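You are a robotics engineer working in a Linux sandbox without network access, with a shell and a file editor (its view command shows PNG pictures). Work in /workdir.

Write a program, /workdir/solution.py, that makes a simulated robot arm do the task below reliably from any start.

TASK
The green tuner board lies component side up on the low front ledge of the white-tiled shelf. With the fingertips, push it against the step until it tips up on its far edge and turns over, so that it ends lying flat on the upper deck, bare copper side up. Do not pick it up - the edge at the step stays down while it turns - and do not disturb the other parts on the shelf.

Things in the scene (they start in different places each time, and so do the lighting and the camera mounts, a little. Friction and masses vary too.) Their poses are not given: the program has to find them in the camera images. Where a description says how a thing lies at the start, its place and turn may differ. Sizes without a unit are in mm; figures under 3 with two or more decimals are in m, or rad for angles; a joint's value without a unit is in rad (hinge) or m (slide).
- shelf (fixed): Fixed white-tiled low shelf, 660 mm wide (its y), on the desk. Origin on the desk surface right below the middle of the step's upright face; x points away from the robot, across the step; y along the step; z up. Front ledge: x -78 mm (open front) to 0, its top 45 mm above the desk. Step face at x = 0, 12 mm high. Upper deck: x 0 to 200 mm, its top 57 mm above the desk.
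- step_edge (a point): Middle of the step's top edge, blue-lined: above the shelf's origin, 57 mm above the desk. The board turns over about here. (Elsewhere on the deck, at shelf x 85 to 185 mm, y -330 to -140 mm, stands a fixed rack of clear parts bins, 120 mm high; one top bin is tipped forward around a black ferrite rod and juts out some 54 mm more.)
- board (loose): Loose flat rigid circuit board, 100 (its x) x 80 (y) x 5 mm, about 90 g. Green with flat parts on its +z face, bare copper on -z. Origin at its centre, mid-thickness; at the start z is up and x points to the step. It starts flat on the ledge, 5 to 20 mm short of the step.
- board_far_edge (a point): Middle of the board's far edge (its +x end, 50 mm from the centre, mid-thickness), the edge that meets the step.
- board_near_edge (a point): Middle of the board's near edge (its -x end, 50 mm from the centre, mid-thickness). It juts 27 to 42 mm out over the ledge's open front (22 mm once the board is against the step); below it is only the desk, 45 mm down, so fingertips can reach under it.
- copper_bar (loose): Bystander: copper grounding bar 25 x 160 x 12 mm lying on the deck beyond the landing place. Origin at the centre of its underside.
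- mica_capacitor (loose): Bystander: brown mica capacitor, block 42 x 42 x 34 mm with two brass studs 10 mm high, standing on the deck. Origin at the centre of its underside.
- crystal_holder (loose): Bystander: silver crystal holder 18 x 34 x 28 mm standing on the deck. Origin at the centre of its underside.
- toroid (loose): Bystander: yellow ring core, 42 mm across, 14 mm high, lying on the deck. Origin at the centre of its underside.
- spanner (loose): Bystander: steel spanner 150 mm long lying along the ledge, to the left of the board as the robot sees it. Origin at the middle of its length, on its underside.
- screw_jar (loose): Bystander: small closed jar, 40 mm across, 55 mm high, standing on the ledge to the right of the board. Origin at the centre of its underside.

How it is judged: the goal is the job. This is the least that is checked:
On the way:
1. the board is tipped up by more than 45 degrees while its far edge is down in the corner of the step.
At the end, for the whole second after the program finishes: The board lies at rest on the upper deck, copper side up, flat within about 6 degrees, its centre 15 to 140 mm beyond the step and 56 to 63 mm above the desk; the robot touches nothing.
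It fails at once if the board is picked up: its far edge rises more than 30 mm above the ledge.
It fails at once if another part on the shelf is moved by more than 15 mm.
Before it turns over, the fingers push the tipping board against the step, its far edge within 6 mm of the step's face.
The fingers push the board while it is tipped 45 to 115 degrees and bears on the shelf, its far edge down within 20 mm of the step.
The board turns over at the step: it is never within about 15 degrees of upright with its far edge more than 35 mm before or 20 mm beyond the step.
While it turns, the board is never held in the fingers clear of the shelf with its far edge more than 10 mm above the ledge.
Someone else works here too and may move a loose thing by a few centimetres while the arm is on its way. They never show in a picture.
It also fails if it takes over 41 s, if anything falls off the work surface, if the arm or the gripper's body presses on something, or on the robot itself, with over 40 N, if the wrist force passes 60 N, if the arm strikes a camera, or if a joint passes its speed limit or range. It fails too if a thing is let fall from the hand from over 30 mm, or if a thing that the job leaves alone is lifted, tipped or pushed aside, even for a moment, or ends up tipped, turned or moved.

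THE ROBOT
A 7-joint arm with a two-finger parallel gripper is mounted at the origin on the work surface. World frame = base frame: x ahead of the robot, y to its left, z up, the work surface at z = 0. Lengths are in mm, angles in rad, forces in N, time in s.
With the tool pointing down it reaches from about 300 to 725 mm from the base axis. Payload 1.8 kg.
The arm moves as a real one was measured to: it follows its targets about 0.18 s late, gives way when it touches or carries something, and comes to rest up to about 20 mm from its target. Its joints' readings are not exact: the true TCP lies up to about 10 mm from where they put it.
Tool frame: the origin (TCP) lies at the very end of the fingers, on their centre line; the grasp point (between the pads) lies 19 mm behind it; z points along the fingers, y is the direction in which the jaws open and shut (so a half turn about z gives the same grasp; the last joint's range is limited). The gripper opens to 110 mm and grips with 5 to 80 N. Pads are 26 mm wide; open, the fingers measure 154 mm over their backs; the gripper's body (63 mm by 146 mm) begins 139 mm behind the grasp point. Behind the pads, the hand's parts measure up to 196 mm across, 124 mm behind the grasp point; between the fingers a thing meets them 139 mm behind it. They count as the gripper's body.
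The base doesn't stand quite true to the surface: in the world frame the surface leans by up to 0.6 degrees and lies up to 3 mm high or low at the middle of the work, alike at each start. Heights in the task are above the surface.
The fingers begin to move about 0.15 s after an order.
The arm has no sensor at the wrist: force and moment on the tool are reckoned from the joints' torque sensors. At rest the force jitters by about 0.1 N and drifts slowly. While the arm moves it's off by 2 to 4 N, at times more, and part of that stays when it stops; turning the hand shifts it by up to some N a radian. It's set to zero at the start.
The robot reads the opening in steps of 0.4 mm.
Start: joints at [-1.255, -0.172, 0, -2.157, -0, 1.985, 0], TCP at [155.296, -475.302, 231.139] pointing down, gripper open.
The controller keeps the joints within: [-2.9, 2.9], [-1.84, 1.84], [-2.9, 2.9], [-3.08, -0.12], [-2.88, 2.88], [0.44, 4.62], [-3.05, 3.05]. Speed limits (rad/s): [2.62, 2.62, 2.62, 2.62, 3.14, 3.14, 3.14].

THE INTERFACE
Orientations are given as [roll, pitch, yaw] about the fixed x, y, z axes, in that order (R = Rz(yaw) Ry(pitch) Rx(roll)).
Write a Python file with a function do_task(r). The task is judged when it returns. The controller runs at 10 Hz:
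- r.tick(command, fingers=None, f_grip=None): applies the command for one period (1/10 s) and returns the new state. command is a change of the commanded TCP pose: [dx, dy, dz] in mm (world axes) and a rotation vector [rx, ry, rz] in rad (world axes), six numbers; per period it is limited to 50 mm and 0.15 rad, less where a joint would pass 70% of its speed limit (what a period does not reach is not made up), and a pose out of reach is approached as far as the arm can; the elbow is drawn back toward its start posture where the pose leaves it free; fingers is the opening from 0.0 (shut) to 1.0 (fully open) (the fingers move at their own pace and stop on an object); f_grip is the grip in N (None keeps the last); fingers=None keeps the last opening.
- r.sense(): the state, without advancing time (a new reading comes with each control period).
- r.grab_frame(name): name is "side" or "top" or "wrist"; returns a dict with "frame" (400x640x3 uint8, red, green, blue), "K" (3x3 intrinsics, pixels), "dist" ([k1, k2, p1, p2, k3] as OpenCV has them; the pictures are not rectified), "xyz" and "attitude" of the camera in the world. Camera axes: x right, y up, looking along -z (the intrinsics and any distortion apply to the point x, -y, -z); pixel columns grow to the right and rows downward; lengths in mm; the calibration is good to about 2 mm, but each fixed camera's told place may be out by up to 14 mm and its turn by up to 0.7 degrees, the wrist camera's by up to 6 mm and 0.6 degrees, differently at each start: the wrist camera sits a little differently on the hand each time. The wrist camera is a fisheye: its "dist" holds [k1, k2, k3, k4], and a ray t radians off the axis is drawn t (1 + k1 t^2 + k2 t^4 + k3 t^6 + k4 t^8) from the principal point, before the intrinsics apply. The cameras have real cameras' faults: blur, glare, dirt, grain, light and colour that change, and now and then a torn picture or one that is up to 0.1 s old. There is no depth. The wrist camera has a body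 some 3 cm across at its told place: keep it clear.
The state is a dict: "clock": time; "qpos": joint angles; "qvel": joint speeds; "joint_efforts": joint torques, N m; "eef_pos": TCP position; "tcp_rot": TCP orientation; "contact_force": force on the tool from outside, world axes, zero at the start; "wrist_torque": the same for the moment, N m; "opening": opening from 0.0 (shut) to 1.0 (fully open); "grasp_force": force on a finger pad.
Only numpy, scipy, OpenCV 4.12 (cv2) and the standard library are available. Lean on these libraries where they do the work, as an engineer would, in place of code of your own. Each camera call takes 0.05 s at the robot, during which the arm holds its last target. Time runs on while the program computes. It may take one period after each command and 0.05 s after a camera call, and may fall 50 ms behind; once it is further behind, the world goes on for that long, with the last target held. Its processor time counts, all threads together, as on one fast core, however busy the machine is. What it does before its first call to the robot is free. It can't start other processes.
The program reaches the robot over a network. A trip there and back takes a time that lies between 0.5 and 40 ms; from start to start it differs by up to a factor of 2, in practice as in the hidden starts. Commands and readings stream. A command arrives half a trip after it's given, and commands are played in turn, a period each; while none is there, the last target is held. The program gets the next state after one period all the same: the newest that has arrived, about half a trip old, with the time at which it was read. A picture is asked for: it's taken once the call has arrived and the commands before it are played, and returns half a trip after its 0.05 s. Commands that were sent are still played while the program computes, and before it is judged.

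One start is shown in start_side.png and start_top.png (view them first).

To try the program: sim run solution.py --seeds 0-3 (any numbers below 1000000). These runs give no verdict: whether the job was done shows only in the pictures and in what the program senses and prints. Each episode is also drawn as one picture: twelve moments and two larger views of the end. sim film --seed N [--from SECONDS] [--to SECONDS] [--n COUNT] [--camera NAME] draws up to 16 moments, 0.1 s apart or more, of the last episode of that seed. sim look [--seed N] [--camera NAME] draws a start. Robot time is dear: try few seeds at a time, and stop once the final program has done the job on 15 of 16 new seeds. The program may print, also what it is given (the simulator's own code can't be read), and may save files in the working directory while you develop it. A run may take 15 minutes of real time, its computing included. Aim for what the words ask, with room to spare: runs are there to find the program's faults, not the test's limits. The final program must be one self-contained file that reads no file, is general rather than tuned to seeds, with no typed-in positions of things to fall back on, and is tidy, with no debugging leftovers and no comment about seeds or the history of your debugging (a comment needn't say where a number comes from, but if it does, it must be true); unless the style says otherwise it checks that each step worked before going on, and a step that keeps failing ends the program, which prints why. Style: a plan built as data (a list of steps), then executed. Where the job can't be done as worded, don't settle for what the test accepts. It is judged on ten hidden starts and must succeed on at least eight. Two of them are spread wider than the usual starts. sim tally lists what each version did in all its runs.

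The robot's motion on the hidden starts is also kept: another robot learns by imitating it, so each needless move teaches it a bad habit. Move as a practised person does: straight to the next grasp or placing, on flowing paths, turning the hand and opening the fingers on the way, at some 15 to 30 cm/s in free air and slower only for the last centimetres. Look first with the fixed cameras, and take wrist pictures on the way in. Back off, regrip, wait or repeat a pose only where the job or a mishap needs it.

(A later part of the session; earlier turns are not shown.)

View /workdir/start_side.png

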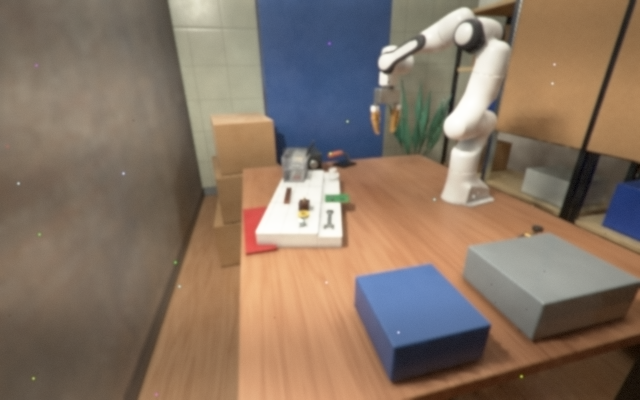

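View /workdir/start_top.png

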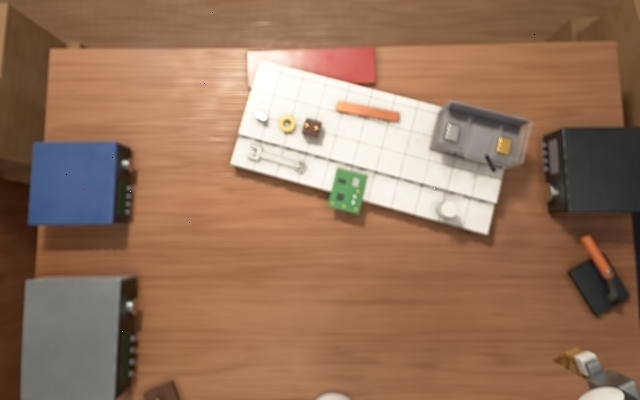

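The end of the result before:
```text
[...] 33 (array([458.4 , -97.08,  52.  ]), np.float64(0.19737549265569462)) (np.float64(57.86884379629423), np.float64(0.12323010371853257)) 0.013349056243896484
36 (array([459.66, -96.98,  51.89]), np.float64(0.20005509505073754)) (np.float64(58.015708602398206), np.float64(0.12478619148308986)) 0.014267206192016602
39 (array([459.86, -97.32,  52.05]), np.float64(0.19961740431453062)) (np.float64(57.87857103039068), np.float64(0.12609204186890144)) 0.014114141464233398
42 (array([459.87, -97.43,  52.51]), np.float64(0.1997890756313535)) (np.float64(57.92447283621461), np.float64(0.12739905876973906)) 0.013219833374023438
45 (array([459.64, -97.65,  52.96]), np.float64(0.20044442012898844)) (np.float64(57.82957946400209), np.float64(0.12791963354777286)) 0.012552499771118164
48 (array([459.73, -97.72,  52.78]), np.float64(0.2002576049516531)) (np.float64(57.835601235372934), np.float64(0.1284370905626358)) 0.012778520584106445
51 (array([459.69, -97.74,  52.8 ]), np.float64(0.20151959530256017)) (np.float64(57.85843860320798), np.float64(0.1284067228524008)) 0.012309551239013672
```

```bash
cd /workdir; cp solution.py seeing.py; cat > motion.py <<'E'


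@dataclass(frozen=True)
class Site:
    """Where the work is done: the corner of the step straight ahead of the board."""
    corner: np.ndarray
    yaw: float      # of the shelf
    reach: float    # from the board's near edge to the step

    @classmethod
    def of(cls, board, board_yaw, step_distance, shelf_yaw):
        near = turned(board_yaw, [-BOARD_LENGTH / 2, 0.0, -BOARD_THICKNESS])
        reach = step_distance + BOARD_LENGTH / 2
        return cls(board + near + turned(shelf_yaw, [reach, 0.0, 0.0]), shelf_yaw, reach)

    def point(self, x, z):
        return self.corner + turned(self.yaw, [x, 0.0, z])

    def near_edge(self):
        return self.point(-self.reach, 0.0)

    def board(self):
        return self.point(BOARD_LENGTH / 2 - self.reach, BOARD_THICKNESS)

    def toward(self, other, share):
        return Site(*(a + share * (b - a) for a, b in zip(vars(self).values(), vars(other).values())))


# ---------------------------------------------------------------- moving

LEAN = np.radians(15)
LAG = 0.2


def hand_rotation(tip, yaw, lean_share=1.0):
    """The hand leaning away from the base, the front of its fingers square to the direction `yaw`.

    It leans less close to the base, where the elbow would reach its limit.
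    """
    radius = np.hypot(*tip[:2])
    lean = lean_share * np.clip((radius - 325.0) / 340.0, 0.0, LEAN)
    z = np.sin(lean) * np.array([tip[0], tip[1], 0.0]) / radius - np.cos(lean) * UP
    x = np.cross(turned(yaw, [0.0, -1.0, 0.0]), z)
    x /= np.linalg.norm(x)
    return Rotation.from_matrix(np.column_stack([x, np.cross(z, x), z]))


class Arm:
    """Moves the front corner of the shut fingertips (the "tip"), trimming out the arm's sag and friction."""

    def __init__(self, robot):
        self.robot = robot
        self.state = robot.sense()
        self.rotation = Rotation.from_euler("xyz", self.state["tcp_rot"])
        self.commanded = self.state["eef_pos"]
        self.goal = self.tip()
        self.trim = np.zeros(3)
        self.speed = 0.0
        self.trail = [(self.state["clock"], *self.goal)]

    def tip(self):
        rotation = Rotation.from_euler("xyz", self.state["tcp_rot"])
        return self.state["eef_pos"] + rotation.apply([FINGER_HALF_WIDTH, 0.0, 0.0])

    def error(self):
        """How far the tip is short of where it should be by now."""
        times, *axes = np.array(self.trail[-10:]).T
        return np.array([np.interp(self.state["clock"] - LAG, times, a) for a in axes]) - self.tip()

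    def tick(self, tip, rotation, free=np.eye(3)):
        self.trim = np.clip(self.trim + 0.25 * free @ self.error(), -25.0, 25.0)
        position = tip + self.trim - rotation.apply([FINGER_HALF_WIDTH, 0.0, 0.0])
        turn = (rotation * self.rotation.inv()).as_rotvec()
        self.state = self.robot.tick(np.r_[position - self.commanded, turn], fingers=0.0, f_grip=20.0)
        self.goal, self.commanded, self.rotation = tip, position, rotation
        self.trail.append((self.state["clock"], *tip))

    def advance(self, path, u, cruise, final):
        """The next value of `path`'s parameter (0 to 1), braking from `cruise` to the speed `final`."""
        grid = np.linspace(u, 1.0, 60)
        lengths = np.r_[0.0, np.linalg.norm(np.diff(path(grid), axis=0), axis=1).cumsum()]
        self.speed = min(cruise, self.speed + 500.0 * PERIOD, np.sqrt(final**2 + 2 * 220.0 * lengths[-1]))
        return float(np.interp(self.speed * PERIOD, lengths, grid))


def bezier(*points):
    return BPoly(np.array(points)[:, None, :], [0.0, 1.0])


def smoothstep(u):
    u = np.clip(u, 0.0, 1.0)
    return u * u * (3 - 2 * u)


DEPTH, CLEARANCE, HOVER = 22.0, 10.0, 20.0

def do_task(r):
    arm = Arm(r)
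    c, yaw, size, contrast = green_patch(r.grab_frame("top"), np.array([520, 0, 50.]), 0, 250, 400, 2.5)
    site = seen = Site.of(c, yaw, 62.0, yaw)
    start, yaw0 = arm.goal, arm.state["tcp_rot"][2]
    u, k = 0.0, 0
    while u < 1:
        site = site.toward(seen, 0.4)
        end = site.point(-site.reach - CLEARANCE, HOVER)
        path = bezier(start, start + 0.5 * (end - start) * [1, 1, 0], end + 150 * UP, end)
        u = arm.advance(path, u, 260.0, 50.0)
        share = smoothstep(u / 0.8)
        arm.tick(path(u), hand_rotation(path(u), yaw0 + share * (site.yaw - yaw0), share))
        k += 1
        if np.linalg.norm((arm.tip() - end)[:2]) < 200 and (k >= 3 or u == 1):
            k = 0
            view = r.grab_frame("wrist")
            b = measure_board(view, seen.board(), seen.yaw)
            s = b and measure_step(view, *b)
            print(round(arm.state["clock"], 2), round(u, 2), b, s)
            if s:
                seen = Site.of(*b, *s)
    site = seen
    x = -site.reach - CLEARANCE
    path = bezier(arm.goal, site.point(x, -DEPTH), site.point(x, -DEPTH), site.point(x + 15, -DEPTH))
    u = 0
    while u < 1:
        u = arm.advance(path, u, 60, 25)
        arm.tick(path(u), hand_rotation(path(u), site.yaw))
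    r.mark("push", site)
    n = turned(site.yaw, [1, 0, 0])
    free = np.eye(3) - np.outer(n, n)
    press = 7.0
    path = bezier(arm.goal, site.point(-100 + 6 + press, -DEPTH))
    u = 0
    while u < 1:
        u = arm.advance(path, u, 25, 20)
        arm.tick(path(u), hand_rotation(path(u), site.yaw), free)
    for _ in range(6):
        arm.tick(path(u), hand_rotation(path(u), site.yaw), free)
    r.grab_frame("wrist")
    r.mark("turn", site)

    def arc(u):
        th = np.asarray(u) * np.radians(112)
        ramp = np.maximum(th, np.pi / 2 - LEAN)
        d = DEPTH / np.cos(LEAN) + 8 * smoothstep(th / np.radians(100))
        rho = 100 - press * (1 - smoothstep(th / np.radians(50)))
        x = -rho * np.cos(th) - 5 * np.sin(th) + d * np.cos(ramp)
        z = rho * np.sin(th) - d * np.sin(ramp)
        return site.corner + np.multiply.outer(x, n) + np.multiply.outer(z, UP)
    u = 0
    while u < 1:
        u = arm.advance(arc, u, 60, 20)
        arm.tick(arc(u), hand_rotation(arc(u), site.yaw), free if u < 0.3 else np.eye(3))
    for _ in range(6):
        arm.tick(arc(u), hand_rotation(arc(u), site.yaw))
    r.grab_frame("wrist"); r.grab_frame("top")
E
cat > wrap.py <<'E'

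import pickle as _p, time as _t
_do = do_task
class _R:
    def __init__(s, r): s.r=r; s.log=[]; s.pics=[]; s.marks=[]; s.arm=None
    def sense(s): return s.r.sense()
    def tick(s, c, **k):
        st=s.r.tick(c, **k); s.log.append([np.array(c), st]); return st
    def grab_frame(s, n):
        f=s.r.grab_frame(n); s.pics.append((len(s.log), n, f)); return f
    def mark(s, n, site): s.marks.append((len(s.log), n, dict(vars(site))))
_init=Arm.__init__
def _i(self, r): _init(self, r); r.arm=self
Arm.__init__=_i
def do_task(r):
    w=_R(r)
    try: _do(w)
    finally: _p.dump((w.log,w.pics,w.marks,w.arm.trail),open('/workdir/d/run_%d.pkl'%int(_t.time()*1000),'wb'))
E
cat > a3.py <<'E'
import pickle,glob,cv2,sys,numpy as np
from scipy.spatial.transform import Rotation as Ro
np.set_printoptions(suppress=True,linewidth=220,precision=2)
log,pics,marks,trail=pickle.load(open(sorted(glob.glob('d/run_*'))[int(sys.argv[1])],'rb'))
site=marks[-1][2];S=Ro.from_euler('z',site['yaw']).inv();print(marks[-1])
cmd=np.array(trail[0][1:]);
for k,(c,s) in enumerate(log):
    cmd=cmd+c[:3];R=Ro.from_euler('xyz',s['tcp_rot'])
    tip=s['eef_pos']+R.apply([13,0,0]);g=np.array(trail[k+1][1:])
    if k==0: cmd=cmd-R.apply([13,0,0])
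    f=lambda v:' '.join('%6.1f'%x for x in v)
    for m in marks:
        if m[0]==k:print('--',m[1])
    if k>=int(sys.argv[2]):print('%2d %5.2f goal'%(k,s['clock']),f(S.apply(g-site['corner'])),'| tip',f(S.apply(tip-site['corner'])),'| trim',f(S.apply(cmd+R.apply([13,0,0])-g)),'| F',f(S.apply(s['contact_force'])),'|',' '.join('%.2f'%x for x in s['qpos']),'%.0f'%np.degrees(np.arccos(-R.as_matrix()[2,2])))
ims=[f['frame'][...,::-1] for k,n,f in pics][-9:];ims+=[ims[0]*0]*(9-len(ims))
cv2.imwrite('d/v.png',np.vstack([np.hstack(ims[k:k+3]) for k in (0,3,6)]))
E
cat seeing.py motion.py wrap.py > dev.py; sim run dev.py --seeds 9; python3 a3.py -1 0
```

View /workdir/d/v.png

```text
seed 9: ran (10.55 s)
  peaks (forces smoothed over 0.04 s; joint_speed as a share of its limit): {'wrist_N': 4.19, 'joint_speed': 0.24}
  printed:
    1.57 0.52 (array([ 468.31290947, -106.24248483,   54.76979696]), np.float64(0.20911849567344035)) (np.float64(60.250821020997144), np.float64(0.1429765795844467))
    1.98 0.69 (array([ 469.32465749, -103.28145831,   58.60984272]), np.float64(0.20738490428322534)) (np.float64(60.17456609818432), np.float64(0.14472542366781452))
    2.37 0.85 (array([469.34001188, -99.55118324,  59.72420709]), np.float64(0.2050974556683181)) (np.float64(60.27506185968566), np.float64(0.13902473638257257))
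    2.76 0.96 (array([469.2158469 , -97.88276354,  58.16481644]), np.float64(0.201498104155758)) (np.float64(60.06499971579206), np.float64(0.13758760192699906))
    3.05 1.0 (array([469.14648948, -97.3637251 ,  57.30025243]), np.float64(0.2017872469616476)) (np.float64(59.93304159198274), np.float64(0.13777188439994903))
seed 9 drawn, picture: /workdir/pics/film_8_9.png
1 run
(49, 'turn', {'corner': array([529.05, -92.29,  52.3 ]), 'yaw': np.float64(0.13777188439994903), 'reach': np.float64(109.93304159198274)})
 0  0.17 goal -417.2 -337.1  177.3 | tip -420.5 -340.9  177.3 | trim   -0.0   -0.0   -0.0 | F   -0.1   -0.1   -0.0 | -1.26 -0.17 0.00 -2.16 0.00 1.99 0.00 0
 1  0.28 goal -410.6 -329.6  177.3 | tip -420.5 -340.9  177.3 | trim   -0.0   -0.0   -0.0 | F   -0.1   -0.1   -0.0 | -1.26 -0.17 -0.00 -2.16 0.00 1.99 -0.00 0
 2  0.38 goal -400.7 -318.4  177.2 | tip -419.9 -340.5  176.9 | trim    0.2    0.4   -0.1 | F   -0.7   -1.2    0.2 | -1.25 -0.17 0.00 -2.16 -0.00 1.99 0.00 0
 3  0.47 goal -387.5 -303.3  177.0 | tip -416.2 -337.6  175.3 | trim    0.7    1.2   -0.1 | F   -2.8   -1.7   -0.6 | -1.25 -0.17 0.01 -2.16 0.00 1.99 0.00 0
 4  0.57 goal -370.9 -284.6  176.6 | tip -407.8 -330.3  173.4 | trim    1.8    3.1    0.3 | F   -2.0   -0.8   -2.3 | -1.24 -0.18 0.02 -2.18 0.00 1.99 0.00 1
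 5  0.68 goal -353.8 -265.1  176.0 | tip -393.6 -317.4  172.2 | trim    3.2    5.9    1.0 | F   -1.8   -2.4   -1.6 | -1.23 -0.21 0.03 -2.21 0.00 1.99 0.01 1
 6  0.78 goal -336.6 -245.6  175.1 | tip -374.2 -299.1  172.5 | trim    4.4    9.3    2.1 | F   -1.0   -0.9   -1.9 | -1.20 -0.24 0.06 -2.24 0.01 1.99 0.02 1
 7  0.88 goal -319.4 -226.1  173.8 | tip -352.7 -276.4  174.0 | trim    4.8   12.6    3.0 | F   -0.9   -0.5   -1.5 | -1.17 -0.29 0.08 -2.29 0.02 1.99 0.02 1
 8  0.97 goal -302.3 -206.6  172.1 | tip -331.9 -251.2  175.9 | trim    4.2   15.1    3.4 | F    0.4   -0.5   -0.8 | -1.13 -0.35 0.10 -2.34 0.04 1.99 0.02 0
 9  1.07 goal -285.2 -187.1  170.0 | tip -312.6 -225.7  177.5 | trim    2.8   16.1    3.1 | F    0.7   -1.2   -0.3 | -1.09 -0.41 0.12 -2.39 0.05 1.99 0.00 1
10  1.18 goal -268.1 -167.7  167.3 | tip -295.2 -201.4  177.7 | trim    0.9   15.6    2.1 | F   -0.4    0.7   -0.4 | -1.04 -0.48 0.13 -2.45 0.06 2.00 -0.03 1
11  1.27 goal -251.0 -148.4  163.9 | tip -280.0 -178.9  176.2 | trim   -0.8   13.9    0.8 | F   -0.6    0.7   -1.1 | -0.99 -0.53 0.14 -2.50 0.07 2.02 -0.07 2
12  1.38 goal -234.1 -129.1  159.6 | tip -266.2 -158.3  173.1 | trim   -2.0   11.4   -0.7 | F   -0.6    0.9   -0.1 | -0.94 -0.58 0.15 -2.55 0.08 2.04 -0.13 4
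13  1.48 goal -217.2 -110.0  154.4 | tip -252.7 -139.4  168.5 | trim   -2.2    8.6   -2.1 | F   -0.5    1.2   -1.4 | -0.89 -0.62 0.15 -2.60 0.09 2.06 -0.19 5
14  1.57 goal -200.6  -91.1  148.0 | tip -238.3 -121.9  162.8 | trim   -1.4    6.1   -3.3 | F    0.0    0.5   -1.3 | -0.83 -0.65 0.15 -2.63 0.09 2.09 -0.26 6
15  1.77 goal -187.0  -77.8  141.1 | tip -208.7  -89.8  148.7 | trim    0.7    5.5   -3.9 | F    0.5    2.6   -1.7 | -0.72 -0.67 0.15 -2.70 0.10 2.16 -0.37 7
16  1.88 goal -172.8  -63.3  131.8 | tip -201.1  -80.7  143.5 | trim    2.9    4.7   -4.3 | F   -1.6    1.4   -1.6 | -0.69 -0.67 0.15 -2.72 0.10 2.19 -0.40 8
17  1.98 goal -158.8  -48.6  119.7 | tip -190.2  -74.3  138.9 | trim    4.9    3.7   -4.0 | F   -2.0    0.1   -0.7 | -0.66 -0.67 0.15 -2.74 0.11 2.23 -0.46 9
18  2.17 goal -146.3  -34.7  106.9 | tip -163.9  -52.1  124.4 | trim    6.0    4.1   -3.1 | F    0.1    2.6   -1.5 | -0.57 -0.67 0.15 -2.80 0.12 2.35 -0.53 12
19  2.27 goal -136.5  -23.9   92.4 | tip -157.2  -41.7  116.9 | trim    7.0    5.0   -4.0 | F   -1.3    2.2   -0.8 | -0.54 -0.67 0.15 -2.83 0.13 2.38 -0.54 13
20  2.37 goal -129.5  -16.1   77.1 | tip -147.9  -33.2  109.9 | trim    8.1    5.5   -4.7 | F   -2.9    1.7    0.0 | -0.51 -0.66 0.16 -2.85 0.14 2.43 -0.56 14
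21  2.56 goal -124.7   -9.6   62.5 | tip -131.3  -15.0   86.7 | trim    8.5    5.7   -5.3 | F   -1.0    2.1   -2.0 | -0.47 -0.60 0.19 -2.88 0.17 2.54 -0.56 15
22  2.66 goal -122.0   -5.8   49.1 | tip -128.1   -9.8   75.0 | trim    8.9    5.4   -7.4 | F   -0.9    2.3   -0.4 | -0.46 -0.57 0.19 -2.89 0.17 2.58 -0.56 14
23  2.76 goal -120.7   -3.8   37.4 | tip -123.6   -7.4   64.8 | trim    9.1    4.6   -8.6 | F   -1.6    1.7   -0.4 | -0.45 -0.53 0.20 -2.90 0.18 2.62 -0.56 15
24  2.95 goal -120.1   -2.2   27.4 | tip -118.7   -3.2   40.4 | trim    8.8    4.2   -9.2 | F   -1.2    2.1   -1.6 | -0.44 -0.45 0.21 -2.91 0.20 2.72 -0.55 15
25  3.05 goal -120.0   -1.5   21.3 | tip -118.7   -1.7   30.2 | trim    8.3    4.0   -9.7 | F   -1.4    1.7   -0.5 | -0.44 -0.42 0.21 -2.91 0.20 2.75 -0.55 14
26  3.25 goal -120.0   -1.3   15.3 | tip -117.4   -1.2   16.3 | trim    7.8    3.6   -9.1 | F   -1.1    3.0   -1.6 | -0.44 -0.37 0.22 -2.92 0.20 2.80 -0.55 14
27  3.35 goal -120.0   -1.1    9.3 | tip -117.7   -0.8   11.9 | trim    7.2    3.6   -7.9 | F   -1.4    1.7   -2.0 | -0.44 -0.35 0.22 -2.92 0.20 2.81 -0.55 14
28  3.45 goal -119.9   -0.9    3.3 | tip -117.3   -1.0    8.9 | trim    6.6    3.4   -6.3 | F   -0.6    1.4   -1.3 | -0.44 -0.34 0.22 -2.92 0.20 2.83 -0.55 14
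29  3.55 goal -119.8   -0.6   -2.7 | tip -117.4   -1.1    5.4 | trim    5.9    3.3   -4.7 | F    0.1    1.5   -0.8 | -0.44 -0.33 0.22 -2.92 0.20 2.85 -0.55 14
30  3.65 goal -119.4   -0.4   -8.7 | tip -117.9   -1.0    1.3 | trim    5.3    3.3   -3.7 | F   -0.4    2.7   -0.3 | -0.44 -0.31 0.22 -2.93 0.21 2.86 -0.55 14
31  3.75 goal -118.6   -0.2  -14.7 | tip -118.5   -0.8   -3.1 | trim    4.8    3.3   -3.3 | F   -0.7    1.4   -0.4 | -0.44 -0.30 0.22 -2.93 0.21 2.88 -0.55 14
32  3.85 goal -116.0   -0.1  -20.0 | tip -118.8   -0.6   -7.7 | trim    4.5    3.4   -3.2 | F   -0.3    1.0   -1.1 | -0.44 -0.28 0.22 -2.94 0.21 2.90 -0.55 14
33  3.95 goal -110.4   -0.0  -21.9 | tip -118.6   -0.4  -12.6 | trim    4.3    3.4   -3.4 | F   -1.2    1.8   -0.2 | -0.44 -0.26 0.22 -2.94 0.21 2.92 -0.55 14
34  4.05 goal -104.9    0.0  -22.0 | tip -117.7    0.2  -17.6 | trim    4.3    3.4   -3.9 | F   -0.4    4.0   -0.4 | -0.44 -0.24 0.22 -2.94 0.21 2.95 -0.55 14
-- push
35  4.15 goal -102.4    0.0  -22.0 | tip -116.7    1.7  -22.3 | trim    4.3    3.4   -4.5 | F   -1.2    2.4   -2.6 | -0.44 -0.22 0.23 -2.94 0.21 2.96 -0.55 14
36  4.25 goal  -99.9    0.0  -22.0 | tip -113.8    3.7  -25.1 | trim    4.3    3.0   -4.4 | F   -1.6    1.9   -0.6 | -0.44 -0.21 0.23 -2.93 0.21 2.97 -0.55 14
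37  4.35 goal  -97.4    0.0  -22.0 | tip -109.8    4.9  -26.1 | trim    4.3    2.0   -3.6 | F   -1.2    2.3   -0.2 | -0.44 -0.19 0.24 -2.92 0.21 2.97 -0.54 14
38  4.45 goal  -94.9   -0.0  -22.0 | tip -106.0    5.1  -26.0 | trim    4.3    0.8   -2.6 | F   -2.2    2.5   -0.9 | -0.44 -0.18 0.24 -2.91 0.21 2.97 -0.54 14
39  4.55 goal  -92.4    0.0  -22.0 | tip -102.7    4.6  -25.4 | trim    4.3   -0.5   -1.6 | F   -1.4    1.9   -0.0 | -0.44 -0.18 0.24 -2.90 0.21 2.97 -0.54 14
40  4.65 goal  -89.9    0.0  -22.0 | tip  -99.6    4.0  -24.5 | trim    4.3   -1.6   -0.7 | F   -1.8    1.7   -0.4 | -0.44 -0.17 0.24 -2.89 0.21 2.97 -0.54 14
41  4.75 goal  -87.4    0.0  -22.0 | tip  -96.4    3.3  -23.4 | trim    4.3   -2.6   -0.0 | F   -1.6    1.2   -0.7 | -0.44 -0.17 0.24 -2.89 0.21 2.97 -0.53 15
42  4.85 goal  -87.0   -0.0  -22.0 | tip  -93.5    2.6  -22.5 | trim    4.3   -3.4    0.3 | F   -2.5    2.8   -1.2 | -0.44 -0.16 0.24 -2.88 0.20 2.97 -0.53 15
43  4.95 goal  -87.0   -0.0  -22.0 | tip  -93.2    2.1  -23.3 | trim    4.3   -4.1    0.4 | F   -2.7    2.4   -0.1 | -0.44 -0.16 0.24 -2.88 0.20 2.97 -0.53 15
44  5.05 goal  -87.0   -0.0  -22.0 | tip  -93.0    1.8  -23.8 | trim    4.3   -4.6    0.7 | F   -3.6    2.9   -0.2 | -0.44 -0.16 0.24 -2.88 0.19 2.97 -0.52 15
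45  5.15 goal  -87.0   -0.0  -22.0 | tip  -93.0    1.4  -24.0 | trim    4.3   -5.1    1.2 | F   -3.8    3.1   -0.2 | -0.44 -0.16 0.24 -2.87 0.19 2.97 -0.52 15
46  5.25 goal  -87.0   -0.0  -22.0 | tip  -93.0    0.5  -24.0 | trim    4.3   -5.4    1.7 | F   -3.3    3.4   -0.7 | -0.44 -0.15 0.23 -2.87 0.19 2.97 -0.52 15
47  5.35 goal  -87.0   -0.0  -22.0 | tip  -93.0   -0.8  -23.8 | trim    4.3   -5.6    2.2 | F   -3.2    2.8   -1.3 | -0.44 -0.15 0.23 -2.87 0.19 2.97 -0.52 15
48  5.45 goal  -87.0   -0.0  -22.0 | tip  -93.0   -2.1  -23.5 | trim    4.3   -5.4    2.6 | F   -2.6    2.6   -1.3 | -0.44 -0.15 0.23 -2.87 0.18 2.97 -0.52 15
-- turn
49  5.65 goal  -87.3    0.0  -16.0 | tip  -92.9   -3.9  -23.1 | trim    4.3   -4.9    3.0 | F   -3.1    2.5   -1.2 | -0.44 -0.15 0.22 -2.87 0.18 2.97 -0.52 15
50  5.75 goal  -87.4   -0.0  -10.0 | tip  -92.8   -4.3  -22.9 | trim    4.3   -3.9    3.3 | F   -3.4    2.6   -1.4 | -0.44 -0.15 0.22 -2.87 0.18 2.97 -0.52 15
51  5.85 goal  -87.1    0.0   -4.0 | tip  -92.8   -4.1  -22.7 | trim    4.3   -2.8    4.2 | F   -4.3    2.1   -2.3 | -0.44 -0.15 0.22 -2.87 0.18 2.97 -0.52 15
52  5.95 goal  -86.6    0.0    2.0 | tip  -92.9   -4.1  -21.2 | trim    4.3   -1.8    5.9 | F   -4.5    2.2   -2.7 | -0.43 -0.16 0.21 -2.86 0.18 2.95 -0.52 14
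53  6.05 goal  -85.7   -0.0    7.9 | tip  -93.0   -4.0  -17.3 | trim    4.3   -0.8    8.6 | F   -5.1    2.0   -2.3 | -0.43 -0.17 0.21 -2.86 0.17 2.93 -0.52 14
54  6.15 goal  -84.4    0.0   13.8 | tip  -92.8   -3.9  -10.8 | trim    4.3    0.2   11.9 | F   -5.5    1.0   -2.1 | -0.43 -0.19 0.20 -2.85 0.17 2.90 -0.52 14
55  6.25 goal  -82.7    0.0   19.5 | tip  -91.8   -3.7   -2.2 | trim    4.3    1.2   15.1 | F   -4.3    0.1   -2.3 | -0.42 -0.22 0.20 -2.85 0.17 2.87 -0.51 14
56  6.35 goal  -80.6   -0.0   25.1 | tip  -89.5   -3.2    8.2 | trim    4.3    2.1   17.7 | F   -4.9    0.4   -1.6 | -0.42 -0.25 0.20 -2.84 0.17 2.84 -0.51 14
57  6.45 goal  -78.0   -0.0   30.5 | tip  -85.7   -2.5   19.6 | trim    5.6    2.9   19.1 | F   -2.4    1.6   -2.2 | -0.41 -0.28 0.20 -2.83 0.16 2.80 -0.50 14
58  6.55 goal  -75.0   -0.0   35.7 | tip  -80.4   -1.2   31.0 | trim    6.3    3.6   19.2 | F   -2.0    1.9   -1.4 | -0.41 -0.30 0.20 -2.82 0.16 2.78 -0.49 15
59  6.65 goal  -71.5    0.0   40.6 | tip  -74.9    0.7   40.6 | trim    6.2    3.9   17.8 | F   -1.1    1.9   -0.7 | -0.40 -0.32 0.20 -2.81 0.16 2.75 -0.48 15
60  6.75 goal  -67.5    0.0   45.1 | tip  -70.2    2.2   47.6 | trim    5.4    3.7   15.3 | F   -1.7    1.9   -2.0 | -0.39 -0.33 0.19 -2.79 0.15 2.74 -0.47 15
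61  6.85 goal  -63.1    0.0   49.2 | tip  -66.5    2.8   52.1 | trim    4.2    3.2   12.4 | F   -2.2    1.7   -1.1 | -0.39 -0.33 0.19 -2.78 0.15 2.73 -0.46 16
62  6.95 goal  -58.4    0.0   52.8 | tip  -63.8    2.8   55.1 | trim    3.0    2.5    9.5 | F   -1.9    1.3   -1.4 | -0.38 -0.33 0.19 -2.77 0.14 2.72 -0.46 16
63  7.05 goal  -53.4    0.0   56.1 | tip  -61.6    2.4   57.6 | trim    2.0    1.8    7.0 | F   -2.4    1.8   -1.5 | -0.38 -0.33 0.18 -2.77 0.14 2.71 -0.45 16
64  7.15 goal  -48.1    0.0   59.1 | tip  -59.3    2.0   60.0 | trim    1.6    1.2    4.9 | F   -2.1    1.5   -1.9 | -0.38 -0.33 0.18 -2.76 0.13 2.71 -0.45 16
65  7.25 goal  -42.7    0.0   61.7 | tip  -56.4    1.6   62.1 | trim    1.9    0.7    3.2 | F   -2.2    2.5   -2.4 | -0.37 -0.33 0.17 -2.75 0.13 2.71 -0.45 16
66  7.35 goal  -37.2   -0.0   63.9 | tip  -52.4    1.1   63.8 | trim    2.6    0.3    1.7 | F   -2.0    1.6   -0.8 | -0.37 -0.32 0.17 -2.74 0.12 2.70 -0.44 16
67  7.45 goal  -31.5   -0.0   65.9 | tip  -47.3    0.6   65.2 | trim    3.7    0.0    0.5 | F   -2.0    2.4   -1.0 | -0.36 -0.31 0.17 -2.73 0.12 2.70 -0.43 16
68  7.55 goal  -25.7   -0.0   67.5 | tip  -41.4    0.3   66.3 | trim    4.8   -0.2   -0.3 | F   -1.9    2.7   -0.6 | -0.36 -0.29 0.17 -2.71 0.11 2.70 -0.43 16
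69  7.65 goal  -19.8   -0.0   68.6 | tip  -34.7    0.1   67.2 | trim    5.9   -0.2   -0.9 | F   -1.8    1.6   -1.2 | -0.36 -0.27 0.17 -2.69 0.10 2.70 -0.42 16
70  7.75 goal  -13.9   -0.0   69.3 | tip  -27.7    0.1   67.9 | trim    6.7   -0.3   -1.3 | F   -1.2    2.2   -0.5 | -0.35 -0.26 0.17 -2.67 0.10 2.70 -0.41 16
71  7.85 goal   -7.9   -0.0   69.5 | tip  -20.5    0.2   68.4 | trim    7.2   -0.3   -1.3 | F   -1.7    1.3   -1.4 | -0.35 -0.24 0.16 -2.65 0.09 2.70 -0.40 16
72  7.95 goal   -1.9   -0.0   69.3 | tip  -13.5    0.3   68.7 | trim    7.4   -0.3   -1.3 | F   -1.1    2.3   -0.8 | -0.34 -0.22 0.16 -2.63 0.08 2.69 -0.39 16
73  8.05 goal    4.1    0.0   68.6 | tip   -6.6    0.4   68.8 | trim    7.3   -0.4   -1.1 | F   -1.7    0.7   -1.8 | -0.34 -0.20 0.16 -2.61 0.08 2.69 -0.38 16
74  8.15 goal   10.0    0.0   67.6 | tip   -0.1    0.4   68.7 | trim    6.9   -0.5   -1.0 | F   -2.5    2.5   -0.6 | -0.34 -0.18 0.16 -2.59 0.07 2.69 -0.37 16
75  8.25 goal   15.8    0.0   66.1 | tip    6.0    0.5   68.2 | trim    6.5   -0.6   -0.8 | F   -1.8    2.2   -0.5 | -0.33 -0.16 0.16 -2.57 0.07 2.69 -0.37 16
76  8.35 goal   20.9   -0.0   64.3 | tip   11.6    0.5   67.4 | trim    6.0   -0.7   -0.7 | F   -3.2    1.5   -1.1 | -0.33 -0.14 0.16 -2.55 0.06 2.69 -0.36 16
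77  8.45 goal   21.3    0.0   64.2 | tip   16.8    0.5   66.1 | trim    5.6   -0.8   -0.7 | F   -1.6    1.7   -1.6 | -0.32 -0.13 0.15 -2.54 0.06 2.69 -0.35 16
78  8.55 goal   21.3    0.0   64.2 | tip   21.1    0.6   64.4 | trim    5.4   -1.0   -0.7 | F   -1.9    1.9   -1.2 | -0.32 -0.11 0.15 -2.52 0.05 2.69 -0.35 16
79  8.65 goal   21.3    0.0   64.2 | tip   23.5    0.5   62.7 | trim    5.4   -1.1   -0.8 | F   -1.8    3.0   -0.8 | -0.31 -0.10 0.15 -2.51 0.05 2.69 -0.35 16
80  8.75 goal   21.3    0.0   64.2 | tip   24.2    0.1   61.6 | trim    4.8   -1.3   -0.4 | F   -1.2    2.5   -0.4 | -0.31 -0.09 0.14 -2.51 0.05 2.69 -0.35 16
81  8.85 goal   21.3    0.0   64.2 | tip   24.3   -0.3   61.3 | trim    4.1   -1.3    0.2 | F   -1.1    2.9   -0.5 | -0.30 -0.09 0.14 -2.51 0.05 2.69 -0.35 16
82  8.95 goal   21.3    0.0   64.2 | tip   24.2   -0.7   61.4 | trim    3.3   -1.2    1.0 | F   -0.9    2.8   -0.7 | -0.30 -0.09 0.13 -2.51 0.05 2.69 -0.35 16
83  9.05 goal   21.3    0.0   64.2 | tip   24.2   -0.8   61.4 | trim    2.6   -1.0    1.7 | F   -0.7    2.5   -1.0 | -0.30 -0.09 0.13 -2.51 0.05 2.69 -0.35 16
```

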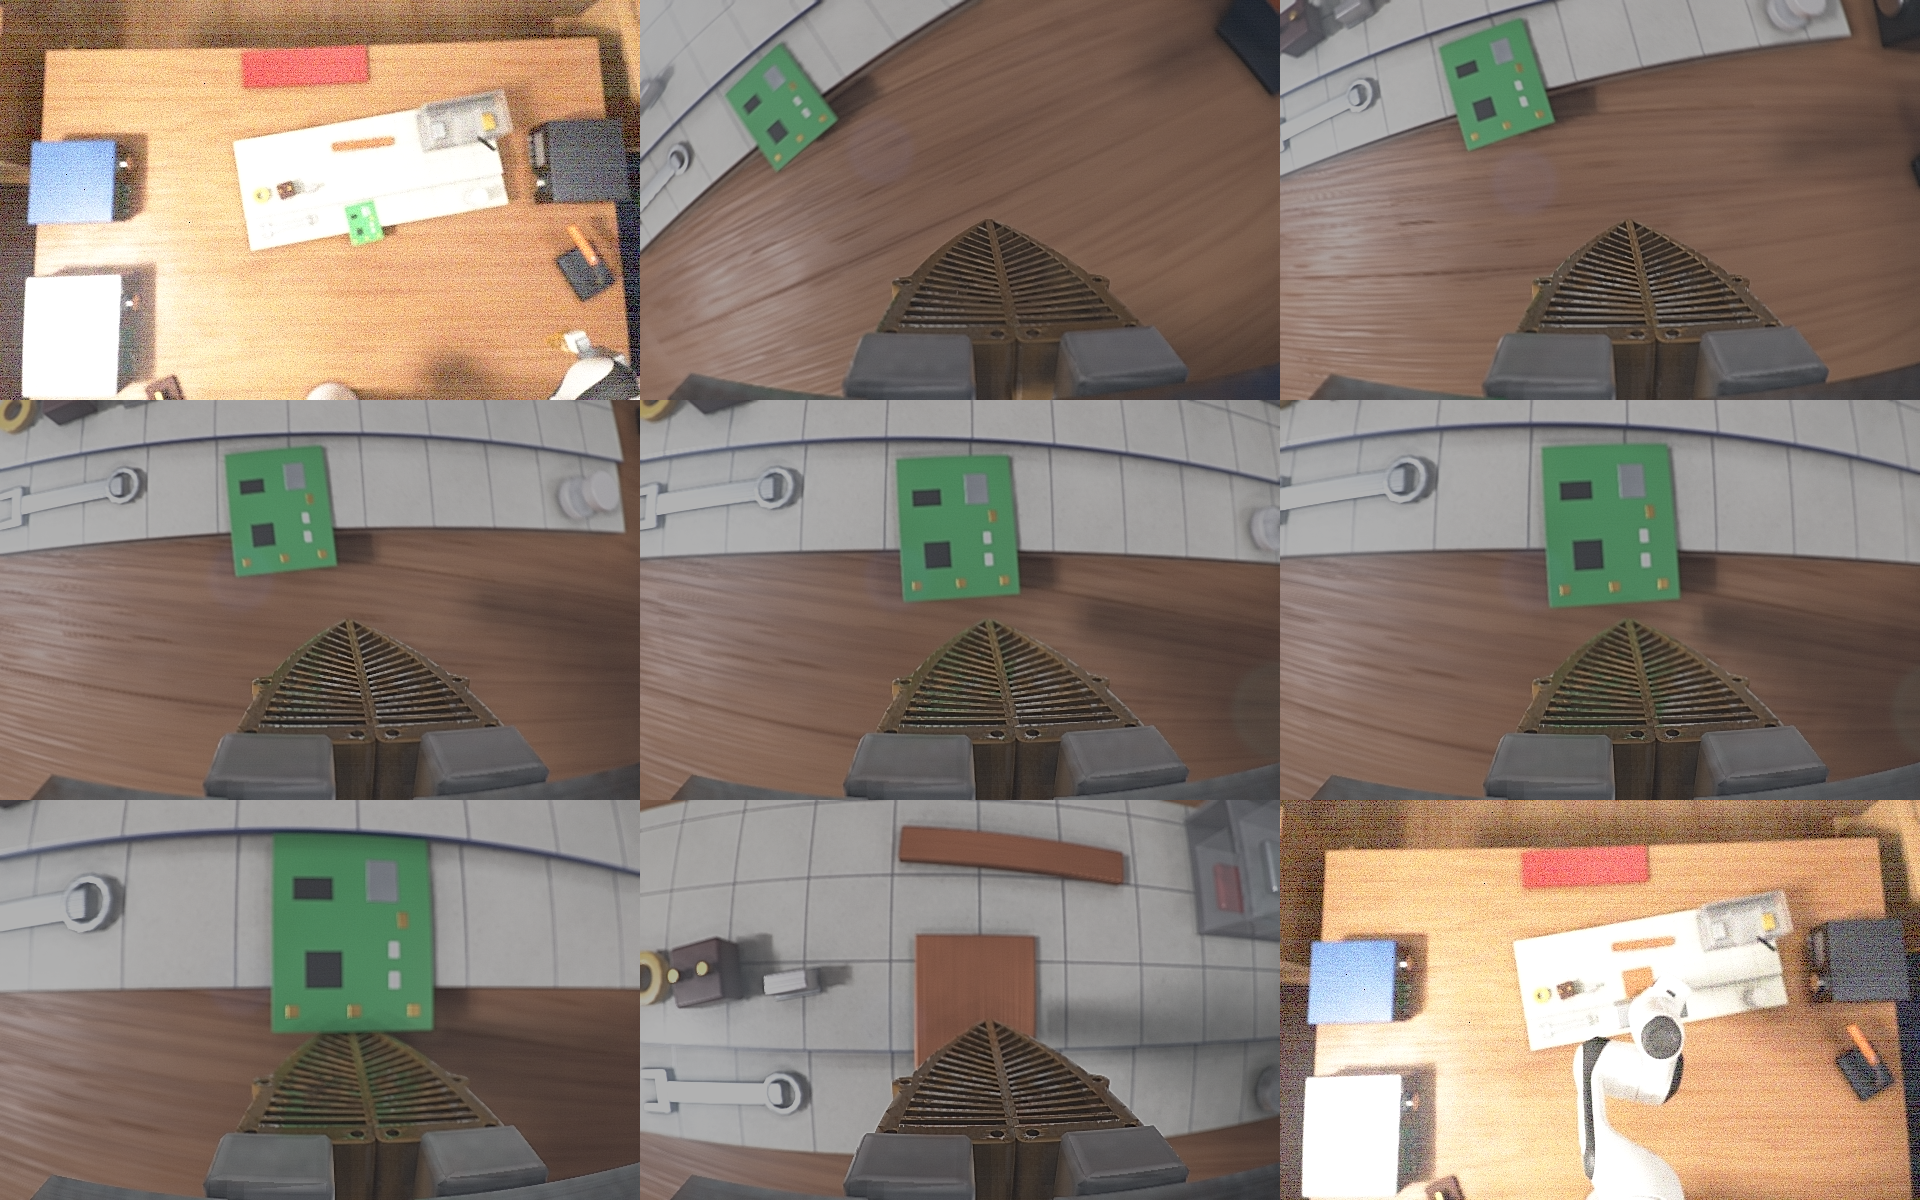

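```bash
cd /workdir; sim film --seed 9 --from 5.6 --to 8.7 --n 16; sim film --seed 9 --from 5.6 --to 8.7 --n 16 --camera wrist
```

View /workdir/pics/film_8_9.png

```text
picture: /workdir/pics/part_0_9.png
picture: /workdir/pics/part_1_9.png
```

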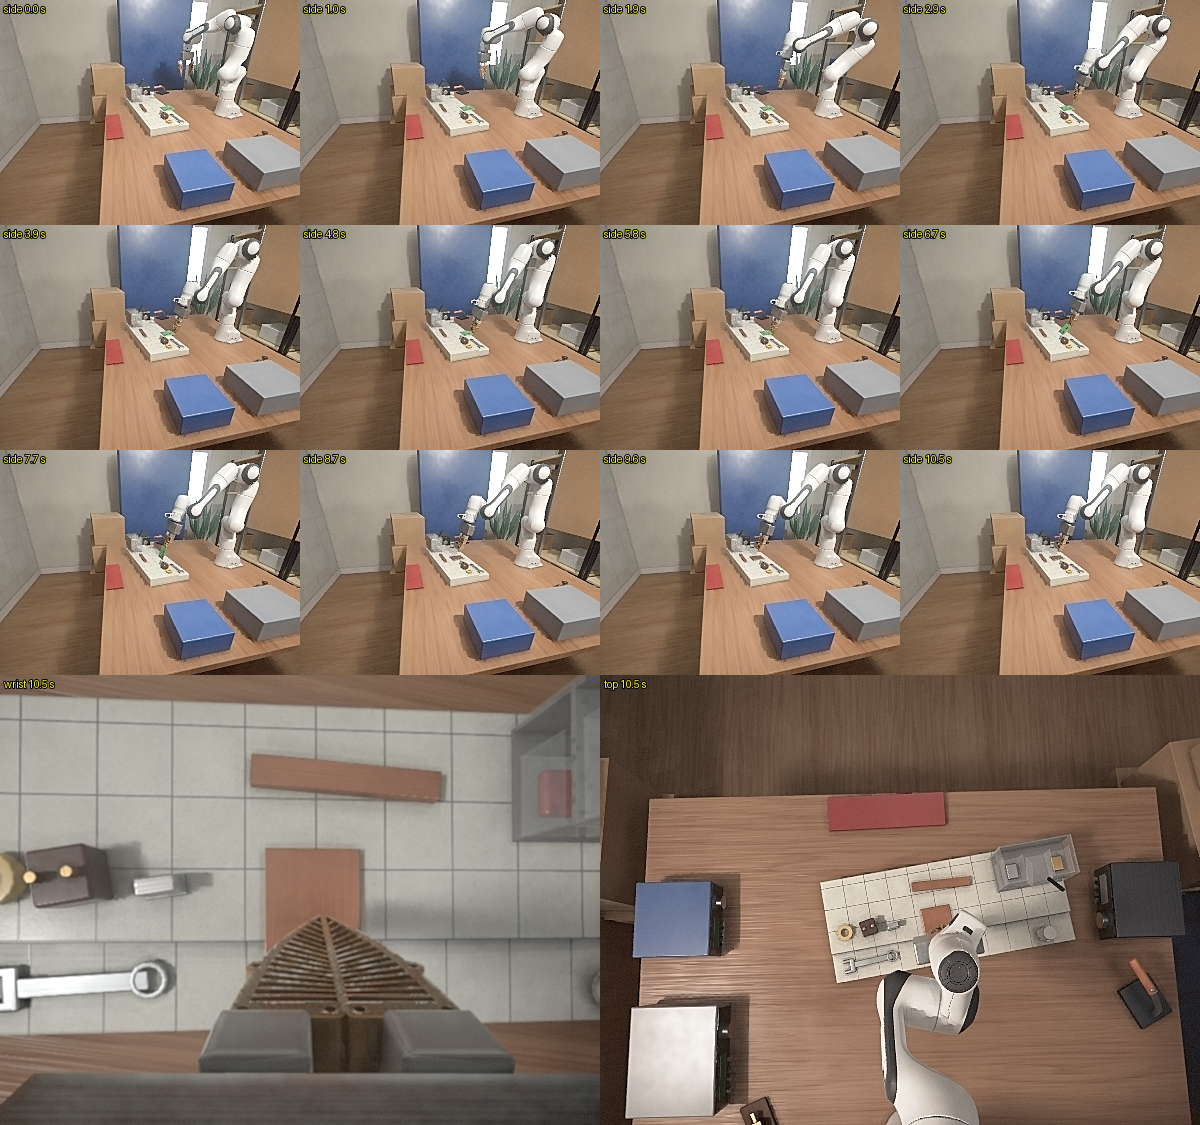

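View /workdir/pics/part_1_9.png

View /workdir/pics/part_0_9.png

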